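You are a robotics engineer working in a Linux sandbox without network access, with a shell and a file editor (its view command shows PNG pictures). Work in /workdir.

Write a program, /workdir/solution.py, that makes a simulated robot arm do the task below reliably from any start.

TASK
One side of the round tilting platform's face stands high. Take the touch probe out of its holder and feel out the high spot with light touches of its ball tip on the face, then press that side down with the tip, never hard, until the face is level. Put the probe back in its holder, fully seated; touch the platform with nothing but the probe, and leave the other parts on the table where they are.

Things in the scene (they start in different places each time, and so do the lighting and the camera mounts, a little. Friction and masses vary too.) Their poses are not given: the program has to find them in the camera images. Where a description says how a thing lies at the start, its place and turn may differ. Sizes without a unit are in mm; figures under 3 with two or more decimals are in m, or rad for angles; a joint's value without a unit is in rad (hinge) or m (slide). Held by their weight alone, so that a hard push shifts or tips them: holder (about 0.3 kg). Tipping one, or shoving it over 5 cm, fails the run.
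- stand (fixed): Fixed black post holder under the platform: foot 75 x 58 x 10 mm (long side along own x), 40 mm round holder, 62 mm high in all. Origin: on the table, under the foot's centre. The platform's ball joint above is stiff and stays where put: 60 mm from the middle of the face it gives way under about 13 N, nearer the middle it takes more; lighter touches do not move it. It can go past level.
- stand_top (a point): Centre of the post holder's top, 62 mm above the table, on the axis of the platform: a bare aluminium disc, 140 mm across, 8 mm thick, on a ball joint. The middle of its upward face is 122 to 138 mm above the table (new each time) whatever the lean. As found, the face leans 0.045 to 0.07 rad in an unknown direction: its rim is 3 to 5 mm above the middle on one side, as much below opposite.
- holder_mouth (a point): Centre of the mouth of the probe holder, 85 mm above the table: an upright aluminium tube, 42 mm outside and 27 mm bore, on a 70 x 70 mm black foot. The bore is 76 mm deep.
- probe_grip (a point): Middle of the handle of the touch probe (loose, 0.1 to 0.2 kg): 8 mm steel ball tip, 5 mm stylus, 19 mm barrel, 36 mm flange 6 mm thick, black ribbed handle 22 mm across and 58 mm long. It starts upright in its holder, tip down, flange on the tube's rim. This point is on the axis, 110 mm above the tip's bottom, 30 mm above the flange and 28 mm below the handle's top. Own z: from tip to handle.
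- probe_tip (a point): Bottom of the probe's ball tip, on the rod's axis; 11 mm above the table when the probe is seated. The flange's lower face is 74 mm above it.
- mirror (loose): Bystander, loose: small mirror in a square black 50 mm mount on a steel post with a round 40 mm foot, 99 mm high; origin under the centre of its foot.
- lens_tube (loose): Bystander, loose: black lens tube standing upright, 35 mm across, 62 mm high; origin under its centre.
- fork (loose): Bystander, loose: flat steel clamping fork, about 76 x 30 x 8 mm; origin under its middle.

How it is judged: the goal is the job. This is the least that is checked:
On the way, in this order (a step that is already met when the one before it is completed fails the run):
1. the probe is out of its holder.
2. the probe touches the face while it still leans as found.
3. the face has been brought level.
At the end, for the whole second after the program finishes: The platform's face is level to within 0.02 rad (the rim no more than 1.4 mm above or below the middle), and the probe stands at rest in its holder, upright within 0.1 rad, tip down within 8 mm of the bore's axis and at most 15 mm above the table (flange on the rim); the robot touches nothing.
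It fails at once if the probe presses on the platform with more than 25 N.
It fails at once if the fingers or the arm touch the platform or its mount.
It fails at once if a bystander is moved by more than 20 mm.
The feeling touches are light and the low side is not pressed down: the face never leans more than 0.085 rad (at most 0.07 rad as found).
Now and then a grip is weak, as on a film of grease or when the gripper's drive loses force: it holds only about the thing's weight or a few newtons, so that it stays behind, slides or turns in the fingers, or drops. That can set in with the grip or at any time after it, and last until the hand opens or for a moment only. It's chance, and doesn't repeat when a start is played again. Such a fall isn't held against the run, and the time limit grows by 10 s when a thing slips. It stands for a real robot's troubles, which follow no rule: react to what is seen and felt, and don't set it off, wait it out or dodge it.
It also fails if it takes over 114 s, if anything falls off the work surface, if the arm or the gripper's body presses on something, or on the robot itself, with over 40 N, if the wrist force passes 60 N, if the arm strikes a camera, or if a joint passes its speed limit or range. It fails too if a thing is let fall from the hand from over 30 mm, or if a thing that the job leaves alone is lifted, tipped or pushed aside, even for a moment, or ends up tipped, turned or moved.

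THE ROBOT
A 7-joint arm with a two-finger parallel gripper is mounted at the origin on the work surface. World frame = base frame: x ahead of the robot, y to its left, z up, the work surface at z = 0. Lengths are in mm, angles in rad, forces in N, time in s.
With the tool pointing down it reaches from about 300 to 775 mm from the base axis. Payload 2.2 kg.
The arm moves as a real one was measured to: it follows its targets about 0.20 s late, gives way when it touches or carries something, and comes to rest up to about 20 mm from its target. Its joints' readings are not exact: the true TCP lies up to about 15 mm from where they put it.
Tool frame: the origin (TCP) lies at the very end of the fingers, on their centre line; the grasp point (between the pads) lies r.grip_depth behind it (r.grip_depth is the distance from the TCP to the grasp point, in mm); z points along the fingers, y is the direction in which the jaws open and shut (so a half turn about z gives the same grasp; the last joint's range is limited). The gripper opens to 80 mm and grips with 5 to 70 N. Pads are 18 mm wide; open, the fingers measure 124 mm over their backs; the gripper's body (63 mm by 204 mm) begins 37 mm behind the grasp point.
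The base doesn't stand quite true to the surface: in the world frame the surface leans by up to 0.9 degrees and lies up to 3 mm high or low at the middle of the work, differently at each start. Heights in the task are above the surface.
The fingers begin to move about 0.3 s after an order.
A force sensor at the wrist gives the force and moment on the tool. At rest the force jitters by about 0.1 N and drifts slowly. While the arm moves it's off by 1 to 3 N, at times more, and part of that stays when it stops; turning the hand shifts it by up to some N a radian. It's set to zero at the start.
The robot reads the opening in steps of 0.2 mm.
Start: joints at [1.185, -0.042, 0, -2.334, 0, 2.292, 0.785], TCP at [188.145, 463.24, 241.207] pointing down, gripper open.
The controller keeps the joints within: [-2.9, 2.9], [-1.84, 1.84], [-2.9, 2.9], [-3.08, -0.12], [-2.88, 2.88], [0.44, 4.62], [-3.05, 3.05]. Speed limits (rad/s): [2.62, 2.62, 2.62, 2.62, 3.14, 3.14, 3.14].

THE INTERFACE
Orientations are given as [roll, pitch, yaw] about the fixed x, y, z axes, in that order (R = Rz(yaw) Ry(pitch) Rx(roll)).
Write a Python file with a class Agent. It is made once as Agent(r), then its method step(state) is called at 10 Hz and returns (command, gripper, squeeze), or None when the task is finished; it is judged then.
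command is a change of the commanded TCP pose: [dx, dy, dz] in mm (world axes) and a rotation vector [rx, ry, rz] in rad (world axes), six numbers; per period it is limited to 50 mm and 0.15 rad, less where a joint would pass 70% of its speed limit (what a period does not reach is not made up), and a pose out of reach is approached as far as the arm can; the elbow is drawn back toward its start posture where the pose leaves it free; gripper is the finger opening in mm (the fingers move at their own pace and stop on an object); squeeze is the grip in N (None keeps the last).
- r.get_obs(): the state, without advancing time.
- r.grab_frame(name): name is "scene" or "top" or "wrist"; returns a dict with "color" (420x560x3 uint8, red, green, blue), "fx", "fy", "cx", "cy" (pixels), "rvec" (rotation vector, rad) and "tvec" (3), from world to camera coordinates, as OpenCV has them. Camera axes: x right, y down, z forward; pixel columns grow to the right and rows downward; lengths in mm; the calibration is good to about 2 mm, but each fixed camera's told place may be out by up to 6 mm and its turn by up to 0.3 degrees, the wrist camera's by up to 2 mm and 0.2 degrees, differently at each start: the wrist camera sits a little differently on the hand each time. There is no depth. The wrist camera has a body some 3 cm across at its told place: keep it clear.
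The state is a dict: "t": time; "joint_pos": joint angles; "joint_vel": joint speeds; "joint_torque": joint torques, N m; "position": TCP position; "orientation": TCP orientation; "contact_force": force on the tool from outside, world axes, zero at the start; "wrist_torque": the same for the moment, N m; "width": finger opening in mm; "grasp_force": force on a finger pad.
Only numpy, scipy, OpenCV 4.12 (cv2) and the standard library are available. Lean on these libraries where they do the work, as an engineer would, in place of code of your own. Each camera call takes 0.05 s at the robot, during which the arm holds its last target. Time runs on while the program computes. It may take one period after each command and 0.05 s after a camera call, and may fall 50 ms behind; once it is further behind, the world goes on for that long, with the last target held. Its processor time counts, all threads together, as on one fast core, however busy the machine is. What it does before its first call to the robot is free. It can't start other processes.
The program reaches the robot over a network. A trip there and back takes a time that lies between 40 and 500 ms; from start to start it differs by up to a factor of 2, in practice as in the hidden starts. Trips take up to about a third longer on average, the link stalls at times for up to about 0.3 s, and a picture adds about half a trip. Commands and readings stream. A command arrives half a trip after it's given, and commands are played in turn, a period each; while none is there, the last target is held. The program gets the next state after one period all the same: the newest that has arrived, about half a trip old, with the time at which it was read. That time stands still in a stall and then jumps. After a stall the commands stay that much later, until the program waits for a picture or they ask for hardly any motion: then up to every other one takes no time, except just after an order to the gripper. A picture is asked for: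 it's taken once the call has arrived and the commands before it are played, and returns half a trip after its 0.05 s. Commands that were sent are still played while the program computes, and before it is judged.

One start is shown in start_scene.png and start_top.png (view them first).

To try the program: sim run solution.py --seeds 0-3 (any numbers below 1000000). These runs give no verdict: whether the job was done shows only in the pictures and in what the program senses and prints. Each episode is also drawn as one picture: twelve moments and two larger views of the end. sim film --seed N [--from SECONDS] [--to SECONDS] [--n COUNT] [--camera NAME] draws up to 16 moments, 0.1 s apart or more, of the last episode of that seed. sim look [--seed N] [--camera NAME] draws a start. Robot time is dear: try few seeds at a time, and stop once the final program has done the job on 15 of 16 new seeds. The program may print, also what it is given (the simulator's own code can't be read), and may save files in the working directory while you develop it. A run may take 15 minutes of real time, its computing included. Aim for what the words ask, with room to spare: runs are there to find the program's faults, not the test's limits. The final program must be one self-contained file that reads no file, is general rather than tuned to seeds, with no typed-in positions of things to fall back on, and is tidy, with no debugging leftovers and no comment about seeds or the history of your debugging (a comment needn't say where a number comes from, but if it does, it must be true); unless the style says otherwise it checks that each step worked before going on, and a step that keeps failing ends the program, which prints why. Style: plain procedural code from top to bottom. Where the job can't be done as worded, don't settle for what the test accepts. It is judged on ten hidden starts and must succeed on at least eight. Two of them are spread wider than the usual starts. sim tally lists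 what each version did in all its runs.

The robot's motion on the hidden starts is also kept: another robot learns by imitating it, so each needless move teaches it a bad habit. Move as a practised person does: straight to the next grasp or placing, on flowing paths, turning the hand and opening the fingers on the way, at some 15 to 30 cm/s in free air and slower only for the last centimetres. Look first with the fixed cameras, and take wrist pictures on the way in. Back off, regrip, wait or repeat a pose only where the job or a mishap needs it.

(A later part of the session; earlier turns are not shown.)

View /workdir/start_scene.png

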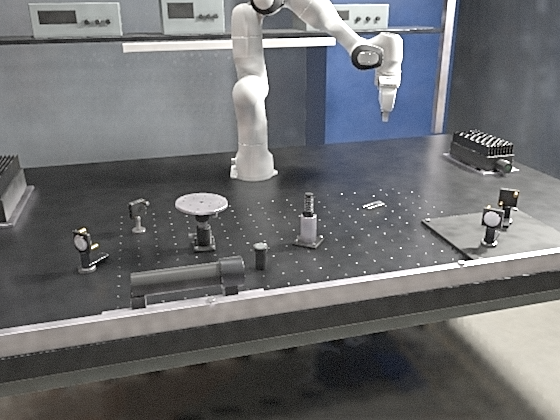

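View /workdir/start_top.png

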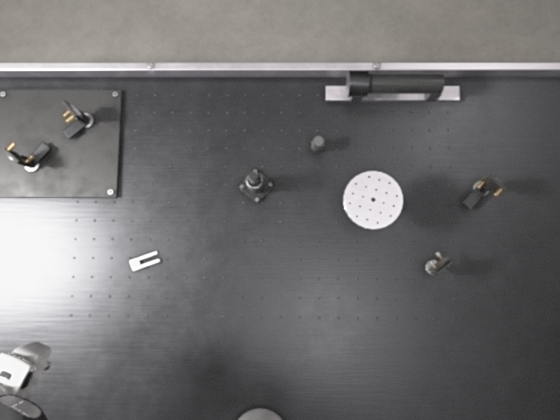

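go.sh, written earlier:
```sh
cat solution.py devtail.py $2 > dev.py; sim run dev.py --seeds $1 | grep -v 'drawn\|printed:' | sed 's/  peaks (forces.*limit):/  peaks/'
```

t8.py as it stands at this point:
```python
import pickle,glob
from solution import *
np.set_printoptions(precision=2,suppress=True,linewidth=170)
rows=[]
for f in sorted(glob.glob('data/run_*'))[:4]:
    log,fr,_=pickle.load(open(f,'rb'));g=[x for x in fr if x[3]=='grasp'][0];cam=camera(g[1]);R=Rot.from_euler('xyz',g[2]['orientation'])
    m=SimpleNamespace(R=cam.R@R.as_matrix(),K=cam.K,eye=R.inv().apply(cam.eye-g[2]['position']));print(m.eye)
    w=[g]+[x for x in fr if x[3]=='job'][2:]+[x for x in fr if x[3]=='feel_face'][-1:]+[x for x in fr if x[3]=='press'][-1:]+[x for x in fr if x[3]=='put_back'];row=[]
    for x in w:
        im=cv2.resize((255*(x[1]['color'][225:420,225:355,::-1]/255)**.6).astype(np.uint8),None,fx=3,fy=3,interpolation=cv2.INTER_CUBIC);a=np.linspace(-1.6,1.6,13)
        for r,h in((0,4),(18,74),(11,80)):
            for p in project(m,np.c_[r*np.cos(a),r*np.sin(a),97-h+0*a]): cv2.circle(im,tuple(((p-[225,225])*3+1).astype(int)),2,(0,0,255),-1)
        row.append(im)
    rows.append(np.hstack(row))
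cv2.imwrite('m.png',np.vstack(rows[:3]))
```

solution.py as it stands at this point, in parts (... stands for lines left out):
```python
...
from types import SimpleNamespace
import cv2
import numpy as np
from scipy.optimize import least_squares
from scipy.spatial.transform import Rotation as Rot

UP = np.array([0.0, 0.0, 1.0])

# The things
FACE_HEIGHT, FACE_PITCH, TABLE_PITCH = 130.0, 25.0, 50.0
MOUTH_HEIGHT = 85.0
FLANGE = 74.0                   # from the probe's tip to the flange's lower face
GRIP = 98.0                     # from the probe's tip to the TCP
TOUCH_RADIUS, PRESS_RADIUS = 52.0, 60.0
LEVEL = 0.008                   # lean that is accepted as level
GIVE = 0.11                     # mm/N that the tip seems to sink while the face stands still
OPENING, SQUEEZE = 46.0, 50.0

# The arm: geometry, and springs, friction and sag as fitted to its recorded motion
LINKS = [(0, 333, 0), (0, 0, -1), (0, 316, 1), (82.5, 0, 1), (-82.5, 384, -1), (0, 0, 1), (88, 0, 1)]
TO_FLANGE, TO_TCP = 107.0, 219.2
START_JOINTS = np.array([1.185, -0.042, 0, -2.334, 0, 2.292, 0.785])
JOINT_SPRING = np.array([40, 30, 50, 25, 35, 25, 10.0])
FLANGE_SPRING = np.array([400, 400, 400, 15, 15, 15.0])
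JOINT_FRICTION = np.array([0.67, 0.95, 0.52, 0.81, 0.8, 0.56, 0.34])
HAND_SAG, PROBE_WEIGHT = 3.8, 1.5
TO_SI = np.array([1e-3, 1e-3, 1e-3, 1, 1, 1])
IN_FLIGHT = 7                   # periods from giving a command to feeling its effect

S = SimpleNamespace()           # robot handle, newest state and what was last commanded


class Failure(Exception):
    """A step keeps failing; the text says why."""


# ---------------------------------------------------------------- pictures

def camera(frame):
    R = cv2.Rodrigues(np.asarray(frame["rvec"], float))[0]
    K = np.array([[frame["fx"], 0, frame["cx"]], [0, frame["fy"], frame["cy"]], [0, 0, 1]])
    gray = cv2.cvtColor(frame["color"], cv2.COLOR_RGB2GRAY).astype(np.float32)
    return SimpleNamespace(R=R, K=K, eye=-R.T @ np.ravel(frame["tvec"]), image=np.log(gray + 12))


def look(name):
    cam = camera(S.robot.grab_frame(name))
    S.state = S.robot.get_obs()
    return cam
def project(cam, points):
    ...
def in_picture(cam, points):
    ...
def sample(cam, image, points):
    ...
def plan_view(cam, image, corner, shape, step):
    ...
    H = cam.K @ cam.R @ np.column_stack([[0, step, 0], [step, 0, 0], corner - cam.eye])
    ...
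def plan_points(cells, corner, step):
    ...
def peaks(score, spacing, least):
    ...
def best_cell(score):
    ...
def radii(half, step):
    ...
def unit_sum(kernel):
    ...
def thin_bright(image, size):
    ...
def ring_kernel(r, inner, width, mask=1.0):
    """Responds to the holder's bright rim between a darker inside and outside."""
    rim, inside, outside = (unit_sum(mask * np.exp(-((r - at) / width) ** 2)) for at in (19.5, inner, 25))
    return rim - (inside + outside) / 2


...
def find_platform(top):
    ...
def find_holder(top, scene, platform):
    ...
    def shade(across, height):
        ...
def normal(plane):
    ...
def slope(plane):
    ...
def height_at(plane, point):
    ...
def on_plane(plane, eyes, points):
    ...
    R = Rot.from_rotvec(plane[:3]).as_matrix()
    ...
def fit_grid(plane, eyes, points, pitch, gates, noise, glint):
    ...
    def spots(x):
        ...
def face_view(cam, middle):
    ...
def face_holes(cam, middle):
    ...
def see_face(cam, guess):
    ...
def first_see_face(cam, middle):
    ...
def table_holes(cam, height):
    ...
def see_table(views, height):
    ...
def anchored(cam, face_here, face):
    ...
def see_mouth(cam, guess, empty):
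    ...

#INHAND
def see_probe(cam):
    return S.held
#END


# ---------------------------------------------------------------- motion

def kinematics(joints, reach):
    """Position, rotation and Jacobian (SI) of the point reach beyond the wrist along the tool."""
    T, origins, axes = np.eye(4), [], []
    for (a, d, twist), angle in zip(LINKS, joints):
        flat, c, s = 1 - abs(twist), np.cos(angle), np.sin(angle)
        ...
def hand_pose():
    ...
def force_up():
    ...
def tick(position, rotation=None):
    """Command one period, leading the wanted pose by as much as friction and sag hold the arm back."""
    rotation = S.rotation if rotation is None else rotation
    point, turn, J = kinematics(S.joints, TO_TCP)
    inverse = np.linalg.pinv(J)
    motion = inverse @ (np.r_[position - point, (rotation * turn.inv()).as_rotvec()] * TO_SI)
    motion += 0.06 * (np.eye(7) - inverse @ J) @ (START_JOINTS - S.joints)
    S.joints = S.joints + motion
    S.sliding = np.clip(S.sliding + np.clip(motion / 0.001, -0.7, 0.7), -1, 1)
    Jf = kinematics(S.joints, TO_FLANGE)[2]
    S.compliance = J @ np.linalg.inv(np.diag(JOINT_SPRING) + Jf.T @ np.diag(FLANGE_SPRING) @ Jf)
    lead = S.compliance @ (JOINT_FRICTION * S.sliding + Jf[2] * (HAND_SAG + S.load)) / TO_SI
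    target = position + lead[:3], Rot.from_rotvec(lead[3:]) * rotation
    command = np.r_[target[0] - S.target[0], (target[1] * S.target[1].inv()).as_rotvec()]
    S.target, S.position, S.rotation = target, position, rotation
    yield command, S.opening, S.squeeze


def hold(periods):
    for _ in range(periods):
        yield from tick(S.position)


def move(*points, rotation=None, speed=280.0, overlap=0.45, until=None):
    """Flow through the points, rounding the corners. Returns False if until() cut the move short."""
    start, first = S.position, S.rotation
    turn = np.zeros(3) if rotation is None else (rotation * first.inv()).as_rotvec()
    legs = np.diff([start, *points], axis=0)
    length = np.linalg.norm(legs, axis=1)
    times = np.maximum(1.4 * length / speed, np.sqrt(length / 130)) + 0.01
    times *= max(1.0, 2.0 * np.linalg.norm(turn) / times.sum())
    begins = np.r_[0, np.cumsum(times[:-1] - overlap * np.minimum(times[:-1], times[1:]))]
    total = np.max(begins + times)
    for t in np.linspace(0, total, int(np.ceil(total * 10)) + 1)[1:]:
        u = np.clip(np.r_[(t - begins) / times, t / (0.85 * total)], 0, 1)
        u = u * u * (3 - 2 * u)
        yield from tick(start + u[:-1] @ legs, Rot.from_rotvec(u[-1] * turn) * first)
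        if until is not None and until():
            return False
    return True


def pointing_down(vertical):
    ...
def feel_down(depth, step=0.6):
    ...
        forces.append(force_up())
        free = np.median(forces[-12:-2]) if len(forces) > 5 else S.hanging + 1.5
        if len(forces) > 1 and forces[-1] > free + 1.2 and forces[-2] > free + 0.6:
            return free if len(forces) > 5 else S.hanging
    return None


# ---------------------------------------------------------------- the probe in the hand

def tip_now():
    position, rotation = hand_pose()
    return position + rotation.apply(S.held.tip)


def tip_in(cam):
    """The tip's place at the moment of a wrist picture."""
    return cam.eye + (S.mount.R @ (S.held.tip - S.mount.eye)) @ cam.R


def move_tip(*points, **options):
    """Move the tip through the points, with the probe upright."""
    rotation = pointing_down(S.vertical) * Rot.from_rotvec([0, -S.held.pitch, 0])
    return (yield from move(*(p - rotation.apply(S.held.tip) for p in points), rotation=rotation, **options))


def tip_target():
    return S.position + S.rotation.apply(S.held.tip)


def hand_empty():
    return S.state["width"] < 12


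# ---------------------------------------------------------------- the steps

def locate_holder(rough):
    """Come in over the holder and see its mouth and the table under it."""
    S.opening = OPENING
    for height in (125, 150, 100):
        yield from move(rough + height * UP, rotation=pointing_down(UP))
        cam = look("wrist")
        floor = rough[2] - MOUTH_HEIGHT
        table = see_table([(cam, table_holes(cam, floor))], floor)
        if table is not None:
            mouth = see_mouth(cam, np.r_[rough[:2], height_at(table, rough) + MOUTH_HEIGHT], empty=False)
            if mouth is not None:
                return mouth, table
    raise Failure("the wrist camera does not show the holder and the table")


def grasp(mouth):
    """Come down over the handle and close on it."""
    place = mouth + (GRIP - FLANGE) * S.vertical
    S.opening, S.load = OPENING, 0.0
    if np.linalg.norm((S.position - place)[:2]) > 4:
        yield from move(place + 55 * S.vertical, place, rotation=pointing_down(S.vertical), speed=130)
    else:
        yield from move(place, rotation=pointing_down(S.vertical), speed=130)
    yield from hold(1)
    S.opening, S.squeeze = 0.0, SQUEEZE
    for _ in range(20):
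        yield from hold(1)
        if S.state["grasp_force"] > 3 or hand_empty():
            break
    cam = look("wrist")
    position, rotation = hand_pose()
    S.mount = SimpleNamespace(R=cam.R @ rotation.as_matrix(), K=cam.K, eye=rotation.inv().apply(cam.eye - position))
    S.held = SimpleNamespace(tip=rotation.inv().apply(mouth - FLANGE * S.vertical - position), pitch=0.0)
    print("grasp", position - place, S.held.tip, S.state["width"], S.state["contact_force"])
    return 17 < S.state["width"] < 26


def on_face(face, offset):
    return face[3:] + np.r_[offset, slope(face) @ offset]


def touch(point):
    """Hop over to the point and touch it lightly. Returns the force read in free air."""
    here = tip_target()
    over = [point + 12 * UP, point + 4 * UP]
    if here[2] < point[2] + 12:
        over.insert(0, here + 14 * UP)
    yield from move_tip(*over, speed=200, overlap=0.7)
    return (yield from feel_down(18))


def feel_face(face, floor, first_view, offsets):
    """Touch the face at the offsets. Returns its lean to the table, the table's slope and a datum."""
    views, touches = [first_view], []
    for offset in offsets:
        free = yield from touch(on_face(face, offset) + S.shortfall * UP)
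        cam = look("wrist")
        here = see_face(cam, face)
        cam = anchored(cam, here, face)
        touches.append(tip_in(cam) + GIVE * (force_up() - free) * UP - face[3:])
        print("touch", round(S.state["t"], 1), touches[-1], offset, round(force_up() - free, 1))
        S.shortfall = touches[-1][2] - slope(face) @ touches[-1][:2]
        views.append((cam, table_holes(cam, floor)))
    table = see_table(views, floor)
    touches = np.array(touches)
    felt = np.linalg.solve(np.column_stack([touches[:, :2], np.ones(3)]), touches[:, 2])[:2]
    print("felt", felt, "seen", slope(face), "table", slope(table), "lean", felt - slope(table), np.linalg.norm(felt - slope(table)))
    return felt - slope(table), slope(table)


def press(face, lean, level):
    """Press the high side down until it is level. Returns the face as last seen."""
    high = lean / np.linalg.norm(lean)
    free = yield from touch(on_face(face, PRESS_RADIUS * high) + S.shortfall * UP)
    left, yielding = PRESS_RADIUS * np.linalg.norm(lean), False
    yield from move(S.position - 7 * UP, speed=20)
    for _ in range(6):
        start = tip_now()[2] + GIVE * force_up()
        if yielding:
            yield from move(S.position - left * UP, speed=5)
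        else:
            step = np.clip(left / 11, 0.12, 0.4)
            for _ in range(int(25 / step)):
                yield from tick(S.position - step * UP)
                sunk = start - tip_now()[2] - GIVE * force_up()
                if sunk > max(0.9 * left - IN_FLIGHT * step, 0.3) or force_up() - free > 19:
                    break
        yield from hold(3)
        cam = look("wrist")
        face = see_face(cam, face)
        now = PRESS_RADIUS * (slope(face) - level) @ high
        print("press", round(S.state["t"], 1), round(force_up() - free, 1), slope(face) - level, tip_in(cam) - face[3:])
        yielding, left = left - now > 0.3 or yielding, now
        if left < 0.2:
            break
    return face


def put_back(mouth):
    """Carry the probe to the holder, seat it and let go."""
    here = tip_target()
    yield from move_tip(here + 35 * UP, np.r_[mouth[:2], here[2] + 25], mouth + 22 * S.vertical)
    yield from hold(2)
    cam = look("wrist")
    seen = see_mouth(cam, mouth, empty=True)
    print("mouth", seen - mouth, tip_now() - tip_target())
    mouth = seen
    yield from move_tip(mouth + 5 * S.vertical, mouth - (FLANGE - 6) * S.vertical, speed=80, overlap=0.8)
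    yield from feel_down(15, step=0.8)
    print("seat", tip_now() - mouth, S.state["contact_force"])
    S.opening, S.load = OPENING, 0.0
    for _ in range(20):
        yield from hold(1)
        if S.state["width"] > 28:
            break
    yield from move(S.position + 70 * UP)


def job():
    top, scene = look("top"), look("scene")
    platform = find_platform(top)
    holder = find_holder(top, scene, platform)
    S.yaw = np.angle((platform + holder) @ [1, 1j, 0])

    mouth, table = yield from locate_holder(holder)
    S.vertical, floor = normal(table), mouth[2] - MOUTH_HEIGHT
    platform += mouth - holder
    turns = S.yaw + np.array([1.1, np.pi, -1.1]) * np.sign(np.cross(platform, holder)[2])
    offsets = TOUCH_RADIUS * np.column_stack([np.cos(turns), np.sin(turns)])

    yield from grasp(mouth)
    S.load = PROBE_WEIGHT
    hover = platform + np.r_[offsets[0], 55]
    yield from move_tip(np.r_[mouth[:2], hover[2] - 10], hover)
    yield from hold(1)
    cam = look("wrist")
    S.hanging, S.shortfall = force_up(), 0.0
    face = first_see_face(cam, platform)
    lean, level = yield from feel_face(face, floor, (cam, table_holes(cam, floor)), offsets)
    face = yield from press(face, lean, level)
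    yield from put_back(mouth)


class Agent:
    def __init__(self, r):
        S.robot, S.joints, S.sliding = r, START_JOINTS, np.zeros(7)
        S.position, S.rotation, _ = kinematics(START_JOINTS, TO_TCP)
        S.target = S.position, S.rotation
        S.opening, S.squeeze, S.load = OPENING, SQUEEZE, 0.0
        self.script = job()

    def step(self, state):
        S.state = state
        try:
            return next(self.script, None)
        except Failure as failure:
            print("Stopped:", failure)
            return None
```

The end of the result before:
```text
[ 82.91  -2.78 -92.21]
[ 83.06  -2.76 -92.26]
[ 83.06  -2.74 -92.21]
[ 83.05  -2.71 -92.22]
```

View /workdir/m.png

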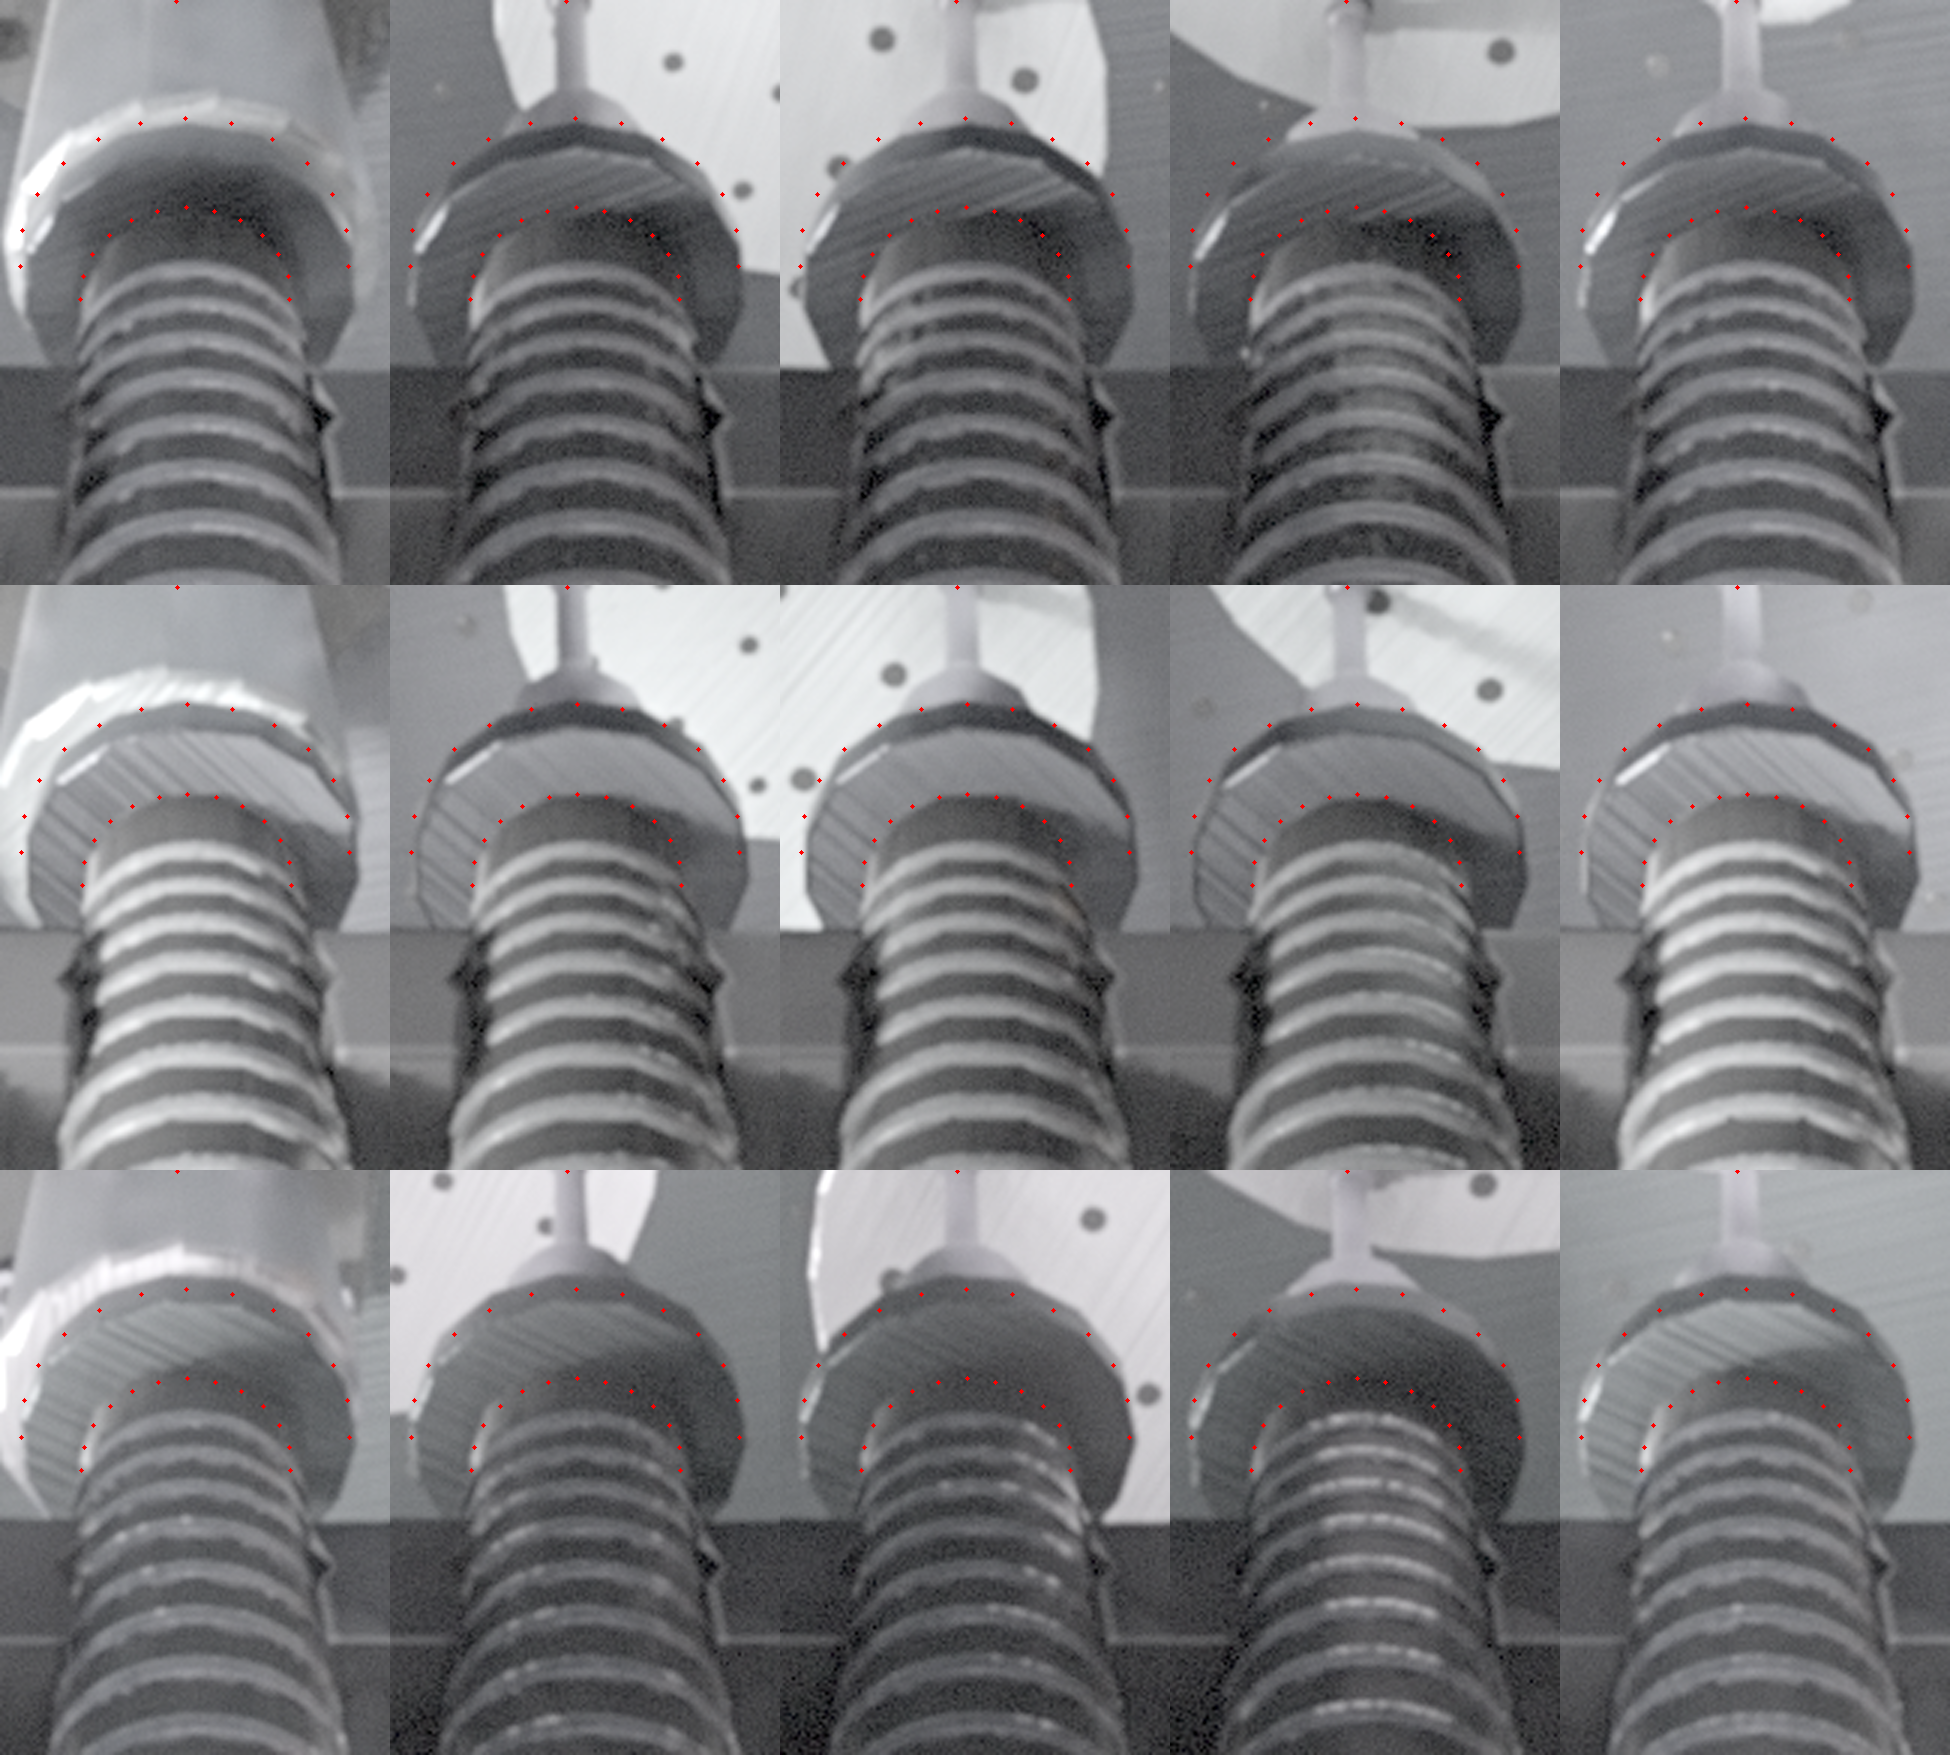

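```bash
cd /workdir; python3 - <<'E'
s=open('solution.py').read()
a=s.index('#INHAND');b=s.index('#END')+5
s=s[:a]+'''def probe_points(poses, model):
    """Points of the probe's own frame (z up from the tip) in the tool frame, for each pose.

    A pose is the axis's x and y between the pads, the tip's reach beyond the TCP, and the pitch.
    """
    x, y, reach, pitch = np.atleast_2d(poses).T[:, :, None].astype(np.float32)
    along = reach + S.robot.grip_depth - model[:, 2]
    cos, sin = np.cos(pitch), np.sin(pitch)
    return np.stack([x + model[:, 0] * cos + along * sin, y + model[:, 1],
                     along * cos - model[:, 0] * sin - S.robot.grip_depth], axis=-1)


def probe_scores(cam, poses):
    """How well the ribs, the flange, the barrel and the ball show where each pose puts them."""
    image = cv2.GaussianBlur(cam.image, (0, 0), 0.7)

    def shade(radius, heights, turns):
        h, t = (part.ravel() for part in np.meshgrid(heights, turns))
        model = np.float32([radius * np.cos(t), radius * np.sin(t), h]).T
        return sample(S.mount, image, probe_points(poses, model))

    def edge(radius, height, turns):
        return shade(radius + 0.8, height, turns) - shade(radius - 0.8, height, turns)

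    ribs, front, wide = RIB_FIRST + RIB_PITCH * np.arange(8), [-0.3, 0, 0.3], [-1.1, -0.7, -0.35, 0.35, 0.7, 1.1]
    cues = [(shade(11.3, ribs, [-0.5, 0.5]) - shade(11.3, ribs + RIB_PITCH / 2, [-0.5, 0.5])) / 0.2,
            edge(17.7, FLANGE, front) / 0.25, abs(edge(17.7, FLANGE, wide)) / 0.25,
            abs(edge(9.4, BARREL, wide)) / 0.15, abs(edge(4.0, 4.0, wide)) / 0.15]
    return np.mean([np.tanh(cue).mean(axis=1) for cue in cues], axis=0)


def pose_grid(*axes):
    return np.stack(np.meshgrid(*axes), axis=-1).reshape(-1, 4)


def see_probe(cam, pose):
    """The probe's pose after any sliding or turning in the fingers, and how well it fits."""
    x, y = pose[:2]
    poses = pose_grid(x, y, np.arange(86, 136, 1.0), np.arange(-0.45, 0.451, 0.015))
    _, _, reach, pitch = poses[probe_scores(cam, poses).argmax()]
    poses = pose_grid(x, y, reach + np.arange(-1.5, 1.6, 0.25), pitch + np.arange(-0.02, 0.021, 0.004))
    scores = probe_scores(cam, poses)
    return poses[scores.argmax()], scores.max()
'''+s[b:]
s=s.replace("GRIP = 98.0 ","BARREL, RIB_FIRST, RIB_PITCH = 40.0, 89.0, 4.5     # heights above the tip, as seen in pictures\nGRIP = 98.0 ")
open('solution.py','w').write(s)
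E
cat > t9.py <<'E'
import pickle,glob,time
import solution as so
from solution import *
np.set_printoptions(precision=3,suppress=True,linewidth=170)
S.robot=SimpleNamespace(grip_depth=8.8)
R_=[]
for f in sorted(glob.glob('data/run_*'))[:4]:
    log,fr,_=pickle.load(open(f,'rb'));g=[x for x in fr if x[3]=='grasp'][0];cam=camera(g[1]);R=Rot.from_euler('xyz',g[2]['orientation'])
    m=S.mount=SimpleNamespace(R=cam.R@R.as_matrix(),K=cam.K,eye=R.inv().apply(cam.eye-g[2]['position']))
    R_.append((m,cam,[camera(x[1]) for x in fr if x[3] in('job','feel_face','press','put_back') and x[0]=='wrist']))
m=R_[1][0]
for r,ys in((11.3,[265,301,338,377,421,467,517]),(9.5,[80])):
    h=np.arange(20,138,.05);v=project(m,np.c_[r+0*h,0*h,97-h])[:,1];print(np.interp((np.array(ys)-1)/3+225,v,h))
def best(m,cams):
    S.mount=m;P=pose_grid(np.arange(-3,3.1,.33),np.arange(-2,2.1,1),97,np.arange(-.03,.031,.01));s=sum(probe_scores(c,P) for c in cams)/len(cams);return s.max(),P[s.argmax()]
for name,vals in(('RIB_PITCH',np.arange(4,5.6,.1)),('RIB_FIRST',np.arange(87,91,.33)),('RIB_PITCH',np.arange(4,5.6,.1)),('BARREL',np.arange(34,46,1.))):
    sc=[np.mean([best(m,c[:4])[0] for m,g,c in R_]) for v in vals if not setattr(so,name,v)];setattr(so,name,vals[np.argmax(sc)]);print(name,vals[np.argmax(sc)],np.array(sc))
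for m,g,c in R_:
    print(best(m,c[:4]));P=pose_grid(np.arange(-5,5.1,.25),np.arange(-3,3.1,.5),97,0);s=probe_scores(g,P);p=P[s.argmax()];print('grasp',p,s.max())
    for x in c: t=time.process_time();print('   ',*see_probe(x,p),round(time.process_time()-t,2))
E
python3 t9.py
```

```text
[ 89.885  95.298 100.407 105.354 110.46  115.329 120.147]
[48.965]
RIB_PITCH 5.099999999999996 [0.578 0.589 0.595 0.594 0.576 0.579 0.6   0.644 0.7   0.73  0.737 0.741 0.737 0.727 0.698 0.679]
RIB_FIRST 89.63999999999999 [0.673 0.677 0.692 0.712 0.725 0.734 0.74  0.742 0.744 0.744 0.743 0.735 0.728]
RIB_PITCH 5.099999999999996 [0.599 0.611 0.61  0.596 0.577 0.588 0.63  0.692 0.725 0.737 0.741 0.744 0.741 0.721 0.697 0.677]
BARREL 44.0 [0.739 0.738 0.739 0.74  0.74  0.743 0.744 0.746 0.746 0.749 0.753 0.752]
(np.float32(0.76048803), array([-0.69,  0.  , 97.  ,  0.01]))
grasp [-4.75  0.5  97.    0.  ] 0.65010446
    [ -4.75   0.5  102.25   0.03] 0.8193469 0.05
    [-4.75   0.5   85.5   -0.438] 0.762601 0.05
    [-4.75   0.5   96.75   0.011] 0.7347108 0.05
    [ -4.75   0.5  102.5    0.03] 0.8051955 0.05
    [ -4.75    0.5   102.25    0.004] 0.7175798 0.06
    [ -4.75    0.5   102.25    0.026] 0.7775203 0.05
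(np.float32(0.7880819), array([-0.03,  0.  , 97.  ,  0.02]))
grasp [ 0.25  0.5  97.    0.  ] 0.65140355
    [ 0.25   0.5   97.    -0.019] 0.81672275 0.06
    [ 0.25   0.5   96.75   0.023] 0.7664297 0.05
    [ 0.25   0.5   96.25   0.023] 0.8076745 0.05
    [ 0.25   0.5   96.75   0.023] 0.8088454 0.06
    [ 0.25   0.5   96.75   0.004] 0.7783712 0.06
    [ 0.25   0.5   96.75   0.004] 0.7767626 0.06
    [ 0.25   0.5   96.5    0.019] 0.76486456 0.06
(np.float32(0.7413138), array([ 1.95,  0.  , 97.  ,  0.01]))
grasp [ 2.  0. 97.  0.] 0.6262883
    [ 2.     0.    97.     0.004] 0.8430913 0.05
    [ 2.     0.    97.     0.007] 0.73998356 0.05
    [ 2.     0.    91.75   0.019] 0.74032223 0.05
    [  2.     0.   101.    -0.09] 0.7217074 0.06
    [ 2.     0.    91.75  -0.019] 0.8122783 0.06
    [ 2.     0.    91.75  -0.019] 0.8125889 0.05
    [ 2.     0.    96.75   0.004] 0.7792597 0.06
(np.float32(0.7207477), array([ 1.29,  1.  , 97.  , -0.01]))
grasp [ 1.   0.5 97.   0. ] 0.62547094
    [ 1.     0.5   97.     0.015] 0.7869805 0.05
    [ 1.     0.5   97.5   -0.011] 0.7226578 0.05
    [ 1.     0.5   91.5    0.007] 0.7980068 0.06
    [ 1.   0.5 97.   0. ] 0.7598671 0.05
    [ 1.     0.5   91.75  -0.052] 0.7682425 0.05
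    [ 1.     0.5   91.75  -0.052] 0.78966033 0.06
    [ 1.    0.5  91.75 -0.05] 0.78846467 0.05
    [ 1.     0.5   97.     0.015] 0.7371383 0.05
```

```bash
cd /workdir; python3 - <<'E'
s=open('solution.py').read()
a=s.index('def probe_scores');b=s.index('def pose_grid')
s=s[:a]+'''def probe_scores(cam, poses):
    """How well the ribs, the flange, the barrel and the ball show where each pose puts them."""
    image = cv2.GaussianBlur(cam.image, (0, 0), 0.8)

    def shade(radius, heights, turns):
        h, t = (part.ravel() for part in np.meshgrid(heights, turns))
        model = np.float32([radius * np.cos(t), radius * np.sin(t), h]).T
        return sample(S.mount, image, probe_points(poses, model))

    def outline(radius, height, turns):
        across = shade(radius + 0.7, height, turns) - shade(radius - 0.7, height, turns)
        along = shade(radius, height, turns + 0.7 / radius) - shade(radius, height, turns - 0.7 / radius)
        return np.mean((across ** 2 - along ** 2) / (across ** 2 + along ** 2 + 0.1 ** 2), axis=1)

    def ribbed(heights):
        turns = [-0.5, 0, 0.5]
        return np.tanh((shade(11.3, heights, turns) - shade(11.3, heights + 2.5, turns)) / 0.25).mean(axis=1)

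    front, arc = np.array([-0.2, 0, 0.2]), np.linspace(-1.4, 1.4, 9)
    step = np.min([shade(r, FLANGE, front) for r in (18.8, 20)], axis=0) - shade(16.8, FLANGE, front)
    return (2 * ribbed(RIBS) - np.maximum(ribbed(RIBS[:1] - 5), 0) + 2 * np.tanh(step / 0.3).mean(axis=1)
            + outline(17.7, FLANGE, arc) + outline(9.4, BARREL, 0.6 * arc) + outline(4.0, 4.0, arc)) / 7


'''+s[b:]
s=s.replace("BARREL, RIB_FIRST, RIB_PITCH = 40.0, 89.0, 4.5     # heights","BARREL, RIBS = 48.0, np.arange(90.0, 121, 5)     # heights")
open('solution.py','w').write(s)
s=open('t9.py').read()
a=s.index("for name,vals");b=s.index("    sc=[")
s=s[:a]+"for name,vals in(('BARREL',np.arange(42,54,1.)),):\n"+s[b:]
open('t9.py','w').write(s)
E
python3 t9.py
```

```text
[ 89.885  95.298 100.407 105.354 110.46  115.329 120.147]
[48.965]
BARREL 52.0 [0.71  0.71  0.706 0.703 0.706 0.709 0.719 0.746 0.774 0.796 0.806 0.798]
(np.float32(0.83989376), array([-0.69,  0.  , 97.  ,  0.01]))
grasp [-0.5  0.  97.   0. ] 0.69787234
    [-0.5    0.    96.75   0.008] 0.90951365 0.1
    [-0.5    0.    97.25   0.004] 0.84695774 0.1
    [-0.5    0.    97.     0.008] 0.77006 0.1
    [-0.5    0.    96.75   0.008] 0.84364843 0.1
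    [-0.5    0.    97.    -0.034] 0.7062077 0.1
    [-0.5    0.    96.75   0.011] 0.79932404 0.1
(np.float32(0.8602863), array([-0.03,  0.  , 97.  ,  0.02]))
grasp [ 0.25  0.5  97.    0.  ] 0.7330752
    [ 0.25   0.5   96.25   0.023] 0.9017018 0.11
    [ 0.25   0.5   97.     0.019] 0.8866276 0.11
    [ 0.25   0.5   96.5    0.023] 0.82013315 0.12
    [ 0.25   0.5   96.25   0.023] 0.8583627 0.12
    [ 0.25   0.5   96.75   0.004] 0.8041252 0.12
    [ 0.25  0.5  97.    0.  ] 0.79760396 0.11
    [ 0.25   0.5   96.75   0.019] 0.74160963 0.12
(np.float32(0.7869475), array([ 1.95,  0.  , 97.  ,  0.  ]))
grasp [ 1.75  0.5  97.    0.  ] 0.76715696
    [ 1.75   0.5   97.     0.008] 0.83831924 0.11
    [ 1.75   0.5   97.5    0.003] 0.7706326 0.11
    [ 1.75   0.5   97.25   0.004] 0.66163886 0.11
    [ 1.75   0.5   97.25   0.004] 0.817335 0.11
    [ 1.75   0.5   97.25  -0.034] 0.699621 0.12
    [ 1.75   0.5   97.    -0.034] 0.66588277 0.1
    [ 1.75   0.5   97.5    0.004] 0.73862964 0.1
(np.float32(0.7383095), array([ 1.29,  0.  , 97.  ,  0.01]))
grasp [ 1.5  0.  97.   0. ] 0.6766766
    [ 1.5    0.    96.75   0.011] 0.724832 0.11
    [ 1.5    0.    97.     0.008] 0.7320413 0.1
    [ 1.5    0.    96.75   0.004] 0.7649904 0.12
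    [ 1.5    0.    96.75   0.011] 0.74676514 0.13
    [ 1.5    0.    87.75   0.015] 0.6912211 0.13
    [ 1.5    0.    97.    -0.037] 0.68104255 0.13
    [ 1.5   0.   91.5  -0.03] 0.6996468 0.12
    [ 1.5    0.    96.75   0.015] 0.72618574 0.1
```

```bash
cd /workdir; python3 - <<'E'
s=open('solution.py').read()
s=s.replace("BARREL, RIBS = 48.0,","BARREL, RIBS = 52.0,")
s=s.replace("for at in (19.5, inner, 25)","for at in (20.2, inner, 25)")
s=s.replace('''class Failure(Exception):
    """A step keeps failing; the text says why."""
''','''class Failure(Exception):
    """A step keeps failing; the text says why."""


class Dropped(Exception):
    """The fingers have lost the probe."""


class Slipped(Exception):
    """The probe has moved so far in the fingers that it has to be gripped anew."""
''')
a=s.index('def see_probe');b=s.index('# ---------------------------------------------------------------- motion')
s=s[:a]+'''def best_pose(cam, *axes):
    poses = np.stack(np.meshgrid(*axes), axis=-1).reshape(-1, 4)
    scores = probe_scores(cam, poses)
    return poses[scores.argmax()], scores.max()


def see_probe(cam, known):
    """The probe's pose in the fingers: near the known one, unless it fits clearly better elsewhere."""
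    def refine(x, y, reach, pitch):
        return best_pose(cam, x, y, reach + np.arange(-2, 2.1, 0.25), pitch + np.arange(-0.05, 0.051, 0.005))

    pose, score = refine(*known)
    if score < 0.72:
        rough, _ = best_pose(cam, *known[:2], np.arange(86, 136, 1.25), np.arange(-0.5, 0.51, 0.02))
        other, other_score = refine(*rough)
        if other_score > score + 0.06:
            return other
    return pose


'''+s[b:]
a=s.index('def pose_grid');b=s.index('def best_pose');s=s[:a]+s[b:]
s=s.replace('''    yield command, S.opening, S.squeeze
''','''    yield command, S.opening, S.squeeze
    if S.held is not None and S.state["width"] < 12:
        raise Dropped
''')
s=s.replace("speed=280.0, overlap=0.45, until=None):","speed=280.0, overlap=0.4):")
s=s.replace('''"""Flow through the points, rounding the corners. Returns False if until() cut the move short."""''','''"""Flow through the points, rounding the corners and turning the hand on the way."""''')
s=s.replace('''        if until is not None and until():
            return False
    return True
''','')
a=s.index('# ---------------------------------------------------------------- the probe in the hand');b=s.index('class Agent')
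s=s[:a]+'''# ---------------------------------------------------------------- the probe in the hand

def tip_in_hand():
    return probe_points(S.held, np.zeros((1, 3)))[0, 0].astype(float)


def tip_now():
    position, rotation = hand_pose()
    return position + rotation.apply(tip_in_hand())


def tip_in(cam):
    """The tip's place at the moment of a wrist picture."""
    return cam.eye + (S.mount.R @ (tip_in_hand() - S.mount.eye)) @ cam.R


def upright():
    return pointing_down(S.vertical) * Rot.from_rotvec([0, -S.held[3], 0])


def move_tip(*points, **options):
    """Move the tip through the points, with the probe upright."""
    rotation = upright()
    yield from move(*(p - rotation.apply(tip_in_hand()) for p in points), rotation=rotation, **options)


def check_grip(cam):
    """Take up any slip that the picture shows and grip harder. Returns True if there was one."""
    pose = see_probe(cam, S.held)
    if abs(pose[2] - S.held[2]) < 1.8 and abs(pose[3] - S.held[3]) < 0.06:
        return False
    print(f"The probe slid {pose[2] - S.held[2]:.1f} mm and turned {pose[3] - S.held[3]:.2f} rad in the fingers.")
    S.held, S.squeeze = pose, FULL_SQUEEZE
    if pose[2] > GRIP + 6 or abs(pose[3]) > 0.1:
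        raise Slipped
    return True


def open_hand():
    S.opening, S.load, S.held = OPENING, 0.0, None
    for _ in range(25):
        yield from hold(1)
        if S.state["width"] > 27:
            return
    raise Failure("the hand does not open")


# ---------------------------------------------------------------- the steps

def locate_holder(rough):
    """Come in over the holder and see its mouth and the table under it."""
    for height in (125, 150, 100):
        yield from move(rough + height * UP, rotation=pointing_down(UP))
        cam = look("wrist")
        floor = rough[2] - MOUTH_HEIGHT
        table = see_table([(cam, table_holes(cam, floor))], floor)
        if table is not None:
            mouth = see_mouth(cam, np.r_[rough[:2], height_at(table, rough) + MOUTH_HEIGHT], empty=False)
            if mouth is not None:
                S.mouth, S.vertical = mouth, normal(table)
                return
    raise Failure("the wrist camera does not show the holder and the table")


def grasp():
    """Come down over the handle, close on it and note how it sits in the fingers."""
    place = S.mouth + (GRIP - FLANGE) * S.vertical
    way = [place + 50 * S.vertical] if S.position[2] > place[2] + 60 else []
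    yield from move(*way, place, rotation=pointing_down(S.vertical), speed=150, overlap=0.6)
    S.opening, S.squeeze = 0.0, SQUEEZE
    yield from hold(7)
    cam = look("wrist")
    for _ in range(15):
        if S.state["grasp_force"] > 1 or S.state["width"] < 12:
            break
        yield from hold(1)
    if not 17 < S.state["width"] < 26:
        raise Dropped
    position, rotation = hand_pose()
    back = rotation.inv()
    S.mount = SimpleNamespace(R=cam.R @ rotation.as_matrix(), K=cam.K, eye=back.apply(cam.eye - position))
    reach = back.apply(S.mouth - position)[2] + FLANGE
    S.held, _ = best_pose(cam, np.arange(-6, 6.1, 0.25), np.arange(-3, 3.1, 0.5), reach, back.apply(-S.vertical)[0])
    S.load = PROBE_WEIGHT
    print("DBG grasp", position - place, S.held, _, S.state["contact_force"])


def approach_face(point):
    """Draw the probe out, carry it to above the point and see the face."""
    hover = point + 55 * UP
    yield from move_tip(np.r_[S.mouth[:2], hover[2] - 8], hover)
    for _ in range(3):
        yield from hold(1)
        cam = look("wrist")
        S.hanging = force_up()
        check_grip(cam)
        face = first_see_face(cam, S.platform) if S.face is None else see_face(cam, S.face)
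        if face is not None:
            return cam, face
        yield from move_tip(S.platform + 55 * UP)
    raise Failure("the wrist camera does not show the face's holes")


def touch(offset):
    """Hop to the offset from the face's middle and touch there. Returns the force read in free air."""
    point = S.face[3:] + np.r_[offset, slope(S.face) @ offset]
    way = [point + 13 * UP, point + 4 * UP]
    if tip_now()[2] < point[2] + 12:
        way.insert(0, tip_now() + 13 * UP)
    yield from move_tip(*way, speed=200, overlap=0.65)
    free = yield from feel_down(16)
    if free is None:
        check_grip(look("wrist"))
        free = yield from feel_down(8)
    if free is None:
        raise Failure("the tip does not meet the face")
    return free


def look_at_face():
    for _ in range(3):
        cam = look("wrist")
        face = see_face(cam, S.face)
        if face is not None:
            return cam, face
    raise Failure("the wrist camera has lost the face")


def feel_lean(first, offsets):
    """Touch the face at three offsets and return its lean to the table.

    Also notes how a level face reads from each place, as a plane fit over the offsets.
    """
    floor = S.mouth[2] - MOUTH_HEIGHT
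    views = [(first, table_holes(first, floor))]
    for _ in range(3):
        touches, readings = [], []
        for offset in offsets:
            free = yield from touch(offset)
            cam, here = look_at_face()
            check_grip(cam)
            cam = anchored(cam, here, S.face)
            touches.append(tip_in(cam) - S.face[3:] + GIVE * (force_up() - free) * UP)
            print("DBG touch", round(S.state["t"], 1), touches[-1], touches[-1][:2] - offset, round(force_up() - free, 1), touches[-1][2] - slope(S.face) @ touches[-1][:2], slope(here) - slope(S.face))
            readings.append(slope(here) - slope(S.face))
            views.append((cam, table_holes(cam, floor)))
        touches = np.array(touches)
        to_plane = np.linalg.inv(np.column_stack([touches[:, :2], np.ones(3)]))
        felt = (to_plane @ touches[:, 2])[:2]
        table = see_table(views, floor)
        if table is not None and np.linalg.norm(felt - slope(S.face)) < 0.015:
            print("DBG felt", felt - slope(table), "seen", slope(S.face) - slope(table), "table", slope(table))
            S.level = to_plane @ (np.array(readings) + slope(table))
            return (felt + slope(S.face)) / 2 - slope(table)
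        offsets = offsets[::-1]
    raise Failure("the touches give no trustworthy lean against the table")


def push(depth, free, start):
    """Lean on the face, from a push of start newtons, until it has sunk by depth; then ease off.

    Returns the push from which a further try should start.
    """
    for force in np.linspace(PROBE_WEIGHT - S.load, start, 7)[1:]:
        S.load = PROBE_WEIGHT - force
        yield from hold(1)
    rate = np.clip(0.045 * depth, 0.04, 0.15)
    heights, times, onset = [], [], None
    while force < 20 and force_up() - free < HARDEST:
        force += rate if onset is None else 0.04
        S.load = PROBE_WEIGHT - force
        yield from hold(1)
        heights.append(tip_now()[2] + GIVE * force_up())
        times.append(S.state["t"])
        sunk = max(heights) - heights[-1]
        pace = (heights[-4:][0] - heights[-1]) / max(times[-1] - times[-4:][0], 0.1)
        if onset is None and sunk > 0.2:
            onset = force - 10 * rate
        if onset is not None and sunk + STOPPING_TIME * pace > depth - 0.1:
            break
    print("DBG push", round(depth, 2), round(sunk, 2), round(pace, 2), round(force, 2), onset, round(force_up() - free, 1))
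    S.load += 4
    yield from hold(1)
    return start if onset is None else onset - 0.5


def press_level():
    """Press the high side down, and whatever is still high after that, until the face is level."""
    high, start = None, 6.0
    for _ in range(7):
        if np.linalg.norm(S.lean) < LEVEL:
            return
        if high is None or np.linalg.norm(S.lean - max(S.lean @ high, 0) * high) > 0.85 * LEVEL:
            high, start = S.lean / np.linalg.norm(S.lean), min(start, 6.0)
            S.load = PROBE_WEIGHT
            free = yield from touch(PRESS_RADIUS * high)
        start = yield from push(PRESS_RADIUS * S.lean @ high, free, start)
        cam, S.face = look_at_face()
        spot = (tip_in(cam) - S.face[3:])[:2]
        S.lean = slope(S.face) - np.r_[spot, 1] @ S.level
        print("DBG press", round(S.state["t"], 1), S.lean, spot, PRESS_RADIUS * high, see_probe(cam, S.held))
        if check_grip(cam):
            high = None
    if np.linalg.norm(S.lean) > 1.5 * LEVEL:
        raise Failure(f"the face still leans {np.linalg.norm(S.lean):.3f} rad after several presses")


def insert():
    """Lower the probe along the bore until the flange rests on the rim. Returns whether it does."""
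    rotation, start = upright(), S.position
    end = S.mouth - (FLANGE - 5) * S.vertical - rotation.apply(tip_in_hand())
    steer = np.zeros(3)
    for k, u in enumerate(np.linspace(0, 1, 19)[1:]):
        if IN_FLIGHT + 1 < k <= IN_FLIGHT + 4:
            miss = S.mouth - tip_now()
            steer += (miss - (miss @ S.vertical) * S.vertical) / 3
        down = np.sin(u * np.pi / 2) ** 1.5
        across = min(1.0, u / 0.2)
        line = end + (1 - down) * (start - end)[2] * S.vertical
        yield from tick(line + (1 - across) * (start - end - (start - end)[2] * S.vertical) + steer, rotation)
        if force_up() > S.hanging + 5:
            return False
    felt = yield from feel_down(16, step=0.8)
    print("DBG seat", tip_now() - S.mouth, steer, S.state["contact_force"])
    return felt is not None and (S.mouth - tip_now()) @ S.vertical > FLANGE - 9


def put_back():
    """Carry the probe to the holder, seat it and let go."""
    S.load = PROBE_WEIGHT
    clear = max(tip_now()[2], S.platform[2] + 38)
    way = [np.r_[tip_now()[:2], clear], np.r_[S.mouth[:2], clear - 10]]
    for _ in range(4):
        yield from move_tip(*way, S.mouth + 22 * S.vertical, overlap=0.5)
        way = []
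        yield from hold(1)
        cam = look("wrist")
        S.held = see_probe(cam, S.held)
        mouth = see_mouth(cam, S.mouth, empty=True)
        print("DBG mouth", mouth - S.mouth, S.held)
        S.mouth = S.mouth if mouth is None else mouth
        if (yield from insert()):
            yield from open_hand()
            return
    raise Failure("the probe does not go into the holder")


def job():
    top, scene = look("top"), look("scene")
    platform = find_platform(top)
    holder = find_holder(top, scene, platform)
    S.yaw = np.angle((platform + holder) @ [1, 1j, 0])
    turns = S.yaw + np.array([1.1, np.pi, -1.1]) * (1 if np.cross(platform, holder)[2] > 0 else -1)
    offsets = TOUCH_RADIUS * np.column_stack([np.cos(turns), np.sin(turns)])

    yield from locate_holder(holder)
    S.platform = platform + S.mouth - holder
    S.face = S.lean = None
    for _ in range(4):
        try:
            yield from grasp()
            cam, S.face = yield from approach_face(S.platform + np.r_[offsets[0], 0])
            if S.lean is None:
                S.lean = yield from feel_lean(cam, offsets)
                print(f"The face leans {np.linalg.norm(S.lean):.3f} rad.")
            yield from press_level()
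            yield from put_back()
            yield from move(S.position + 65 * UP)
            print(f"Done: the face leans {np.linalg.norm(S.lean):.3f} rad and the probe is seated.")
            return
        except Slipped:
            yield from put_back()
        except Dropped:
            raise Failure("dropped")
    raise Failure("the grip keeps slipping")


'''+s[b:]
s=s.replace("OPENING, SQUEEZE = 46.0, 50.0","HARDEST = 19.0                  # N at which a press is given up\nSTOPPING_TIME = 0.5             # s from feeling the face sink to having stopped it\nOPENING, SQUEEZE, FULL_SQUEEZE = 46.0, 50.0, 70.0")
s=s.replace("S.opening, S.squeeze, S.load = OPENING, SQUEEZE, 0.0","S.opening, S.squeeze, S.load, S.held = OPENING, SQUEEZE, 0.0, None")
open('solution.py','w').write(s)
E
cat > verify.py <<'E'

_job=job
def job():
    yield from _job()
    print('END t',S.state['t'])
    views=[];D=S.face[3:];ref=None;y0=S.yaw
    yield from move(S.position+80*UP)
    for y,o in ((0,[0,0,150]),(1.5,[-30,50,140]),(1.5,[0,-60,140]),(-1.5,[-30,-50,140]),(-1.5,[0,60,140])):
        S.yaw=y0+y;yield from move(D+Rot.from_euler('z',S.yaw).apply(o),rotation=pointing_down(UP));yield from hold(1)
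        cam=look('wrist');f=see_face(cam,S.face)
        if f is None: continue
        ref=f if ref is None else ref;cam=anchored(cam,f,ref);h=table_holes(cam,S.mouth[2]-85)
        views.append((cam,h))
    t=see_table(views,S.mouth[2]-85);l=slope(ref)-slope(t);print('VERIFY',l,round(np.linalg.norm(l),4),'claimed',S.lean)
E
sh go.sh 5-8 verify.py
```

```text
seed 5: ran (73.11 s, 0.85 s of it while the program computed)
  peaks {'wrist_N': 11.85, 'joint_speed': 0.29}
    DBG grasp [-2.2467  0.0593 -2.2297] [ 1.25    0.5    95.7949  0.0043] 0.7317881 [ 0.5187  0.0051 -0.8583]
    DBG touch 11.6 [37.4266 37.0505  0.5107] [ 2.3708 -1.3564] 2.3 -0.31498396063716005 [-0.0004  0.    ]
    DBG touch 14.3 [-45.0899  16.0359   1.6425] [5.0398 2.2151] 2.5 -0.36019644258421013 [-0.0013  0.    ]
    DBG touch 17.9 [ 10.1823 -49.8287  -2.8171] [-0.2391  1.1163] 3.6 -0.08204229378766437 [-0.0048 -0.0004]
    DBG felt [-0.0342  0.0555] seen [-0.0356  0.0586] table [ 0.0087 -0.0092]
    The face leans 0.067 rad.
    DBG push 4.01 3.66 0.58 17.45 13.350000000000021 12.5
    DBG press 33.8 [-0.0008  0.0081] [-31.8593  52.0479] [-31.3239  51.1744] [ 1.25    0.5    96.2949  0.0493]
    DBG push 0.44 0.28 0.42 17.49 17.089999999999925 12.5
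    DBG press 46.5 [0.0027 0.0052] [-31.7864  52.0278] [-31.3239  51.1744] [ 1.25    0.5    96.0449  0.0493]
    DBG mouth [0.0174 0.582  0.    ] [ 1.25    0.5    96.0449  0.0243]
    DBG seat [  0.3749  -3.955  -74.5732] [ 1.0252 -2.5608  0.0178] [-0.0343 -0.187  -0.231 ]
    Done: the face leans 0.006 rad and the probe is seated.
    END t 54.0
    VERIFY [-0.0015  0.0003] 0.0015 claimed [0.0027 0.0052]
    data/run_218830392.pkl
seed 6: ran (61.54 s, 0.76 s of it while the program computed)
  peaks {'wrist_N': 11.55, 'joint_speed': 0.29}
    DBG grasp [-2.0606  0.8831 -1.2921] [ 2.5     0.     96.7138  0.0046] 0.70045906 [ 0.3411 -0.2098 -0.2126]
    DBG touch 12.5 [ 18.7331 -49.0901   0.6471] [ 1.3109 -0.0955] 2.4 -0.21992536930715023 [-0.0004  0.0014]
    DBG touch 15.3 [-50.5665   3.7604  -4.0496] [ 1.0005 -2.9366] 3.1 -0.26923182961477554 [-0.0005  0.0056]
    DBG touch 18.5 [29.0574 41.6858  2.4216] [-0.3015 -1.2333] 2.6 -0.241076671635589 [0.0027 0.0044]
    DBG felt [0.0648 0.0158] seen [0.0643 0.0161] table [ 0.0113 -0.0049]
    The face leans 0.066 rad.
    DBG push 3.99 3.64 0.84 14.33 8.55000000000001 12.8
    DBG press 35.2 [0.0031 0.0002] [57.6824 13.7856] [58.2554 14.3635] [ 2.5     0.     96.4638  0.0146]
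    DBG mouth [0.4391 0.1693 0.    ] [ 2.5     0.     96.7138  0.0146]
    DBG seat [ -0.9919  -2.1441 -74.1193] [ 0.4743 -1.3936  0.0196] [0.1713 0.0047 0.0995]
    Done: the face leans 0.003 rad and the probe is seated.
    END t 42.7417
    VERIFY [0.0084 0.0004] 0.0084 claimed [0.0031 0.0002]
    data/run_218812550.pkl
seed 7: ran (67.43 s, 0.84 s of it while the program computed)
  peaks {'wrist_N': 11.32, 'joint_speed': 0.28}
    DBG grasp [-1.9298 -0.2104 -1.9384] [ 2.     -0.5    96.1047  0.0047] 0.68022233 [-0.1236 -0.2911 -0.4259]
    DBG touch 12.5 [34.3436 39.3619  4.8998] [ 1.848  -1.2342] 3.1 1.6168273118805505 [-0.0009  0.0001]
    DBG touch 15.2 [-46.7463  11.173   -0.3105] [4.173 0.627] 2.9 1.4944737819457732 [-0.0026  0.0008]
    DBG touch 18.9 [ 12.5888 -48.6509   0.1478] [-1.1093  1.5124] 4.2 1.5392856210355692 [-0.0044 -0.003 ]
    DBG felt [0.0289 0.0517] seen [0.0276 0.0512] table [ 0.0209 -0.0101]
    The face leans 0.059 rad.
    DBG push 3.52 3.14 0.78 13.31 5.850000000000003 12.6
    DBG press 38.6 [0.002  0.0077] [29.6539 56.0989] [28.8415 52.6134] [ 2.     -0.5    96.8547  0.0297]
    DBG mouth [0.1816 0.0234 0.    ] [ 2.     -0.5    96.6047  0.0097]
    DBG seat [  2.2163  -2.3998 -74.8727] [ 0.9137 -3.3275  0.0344] [-0.5056 -0.399   0.1726]
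    Done: the face leans 0.008 rad and the probe is seated.
    END t 46.8167
    VERIFY [0.0024 0.0048] 0.0053 claimed [0.002  0.0077]
    data/run_218829786.pkl
seed 8: ran (56.63 s, 0.84 s of it while the program computed)
  peaks {'wrist_N': 11.74, 'joint_speed': 0.29}
    DBG grasp [-1.1342  1.6235 -1.4766] [ 2.     -1.5    96.5569  0.0025] 0.7325776 [ 0.0108  1.0334 -0.17  ]
    DBG touch 13.0 [ 10.1932 -46.9735  -1.2796] [1.321  4.2641] 2.4 -0.06246522350881323 [ 0.0003 -0.0012]
    DBG touch 15.6 [-48.3629  16.0894  -1.0147] [1.3247 0.7552] 2.7 0.0009650302870782834 [-0.0009  0.0042]
    DBG touch 18.7 [36.3444 36.4254  2.5279] [ 0.1403 -0.9011] 2.3 0.17134650254867934 [0.0008 0.0011]
    DBG felt [0.0199 0.048 ] seen [0.0185 0.0457] table [ 0.0134 -0.0128]
    The face leans 0.051 rad.
    DBG push 3.04 2.56 0.77 13.32 10.511393579077387 12.4
    DBG press 29.9 [0.0019 0.0066] [23.5818 57.2453] [22.7788 55.5079] [ 2.     -1.5    96.5569  0.0025]
    DBG mouth [-0.3455  0.4626  0.    ] [ 2.     -1.5    96.3069  0.0125]
    DBG seat [ -1.1212  -1.7734 -73.8811] [-0.3783 -1.1047  0.0268] [-0.3938  1.2205  0.3693]
    Done: the face leans 0.007 rad and the probe is seated.
    END t 37.825
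    VERIFY [0.0016 0.0074] 0.0076 claimed [0.0019 0.0066]
    data/run_218806538.pkl
4 run
```

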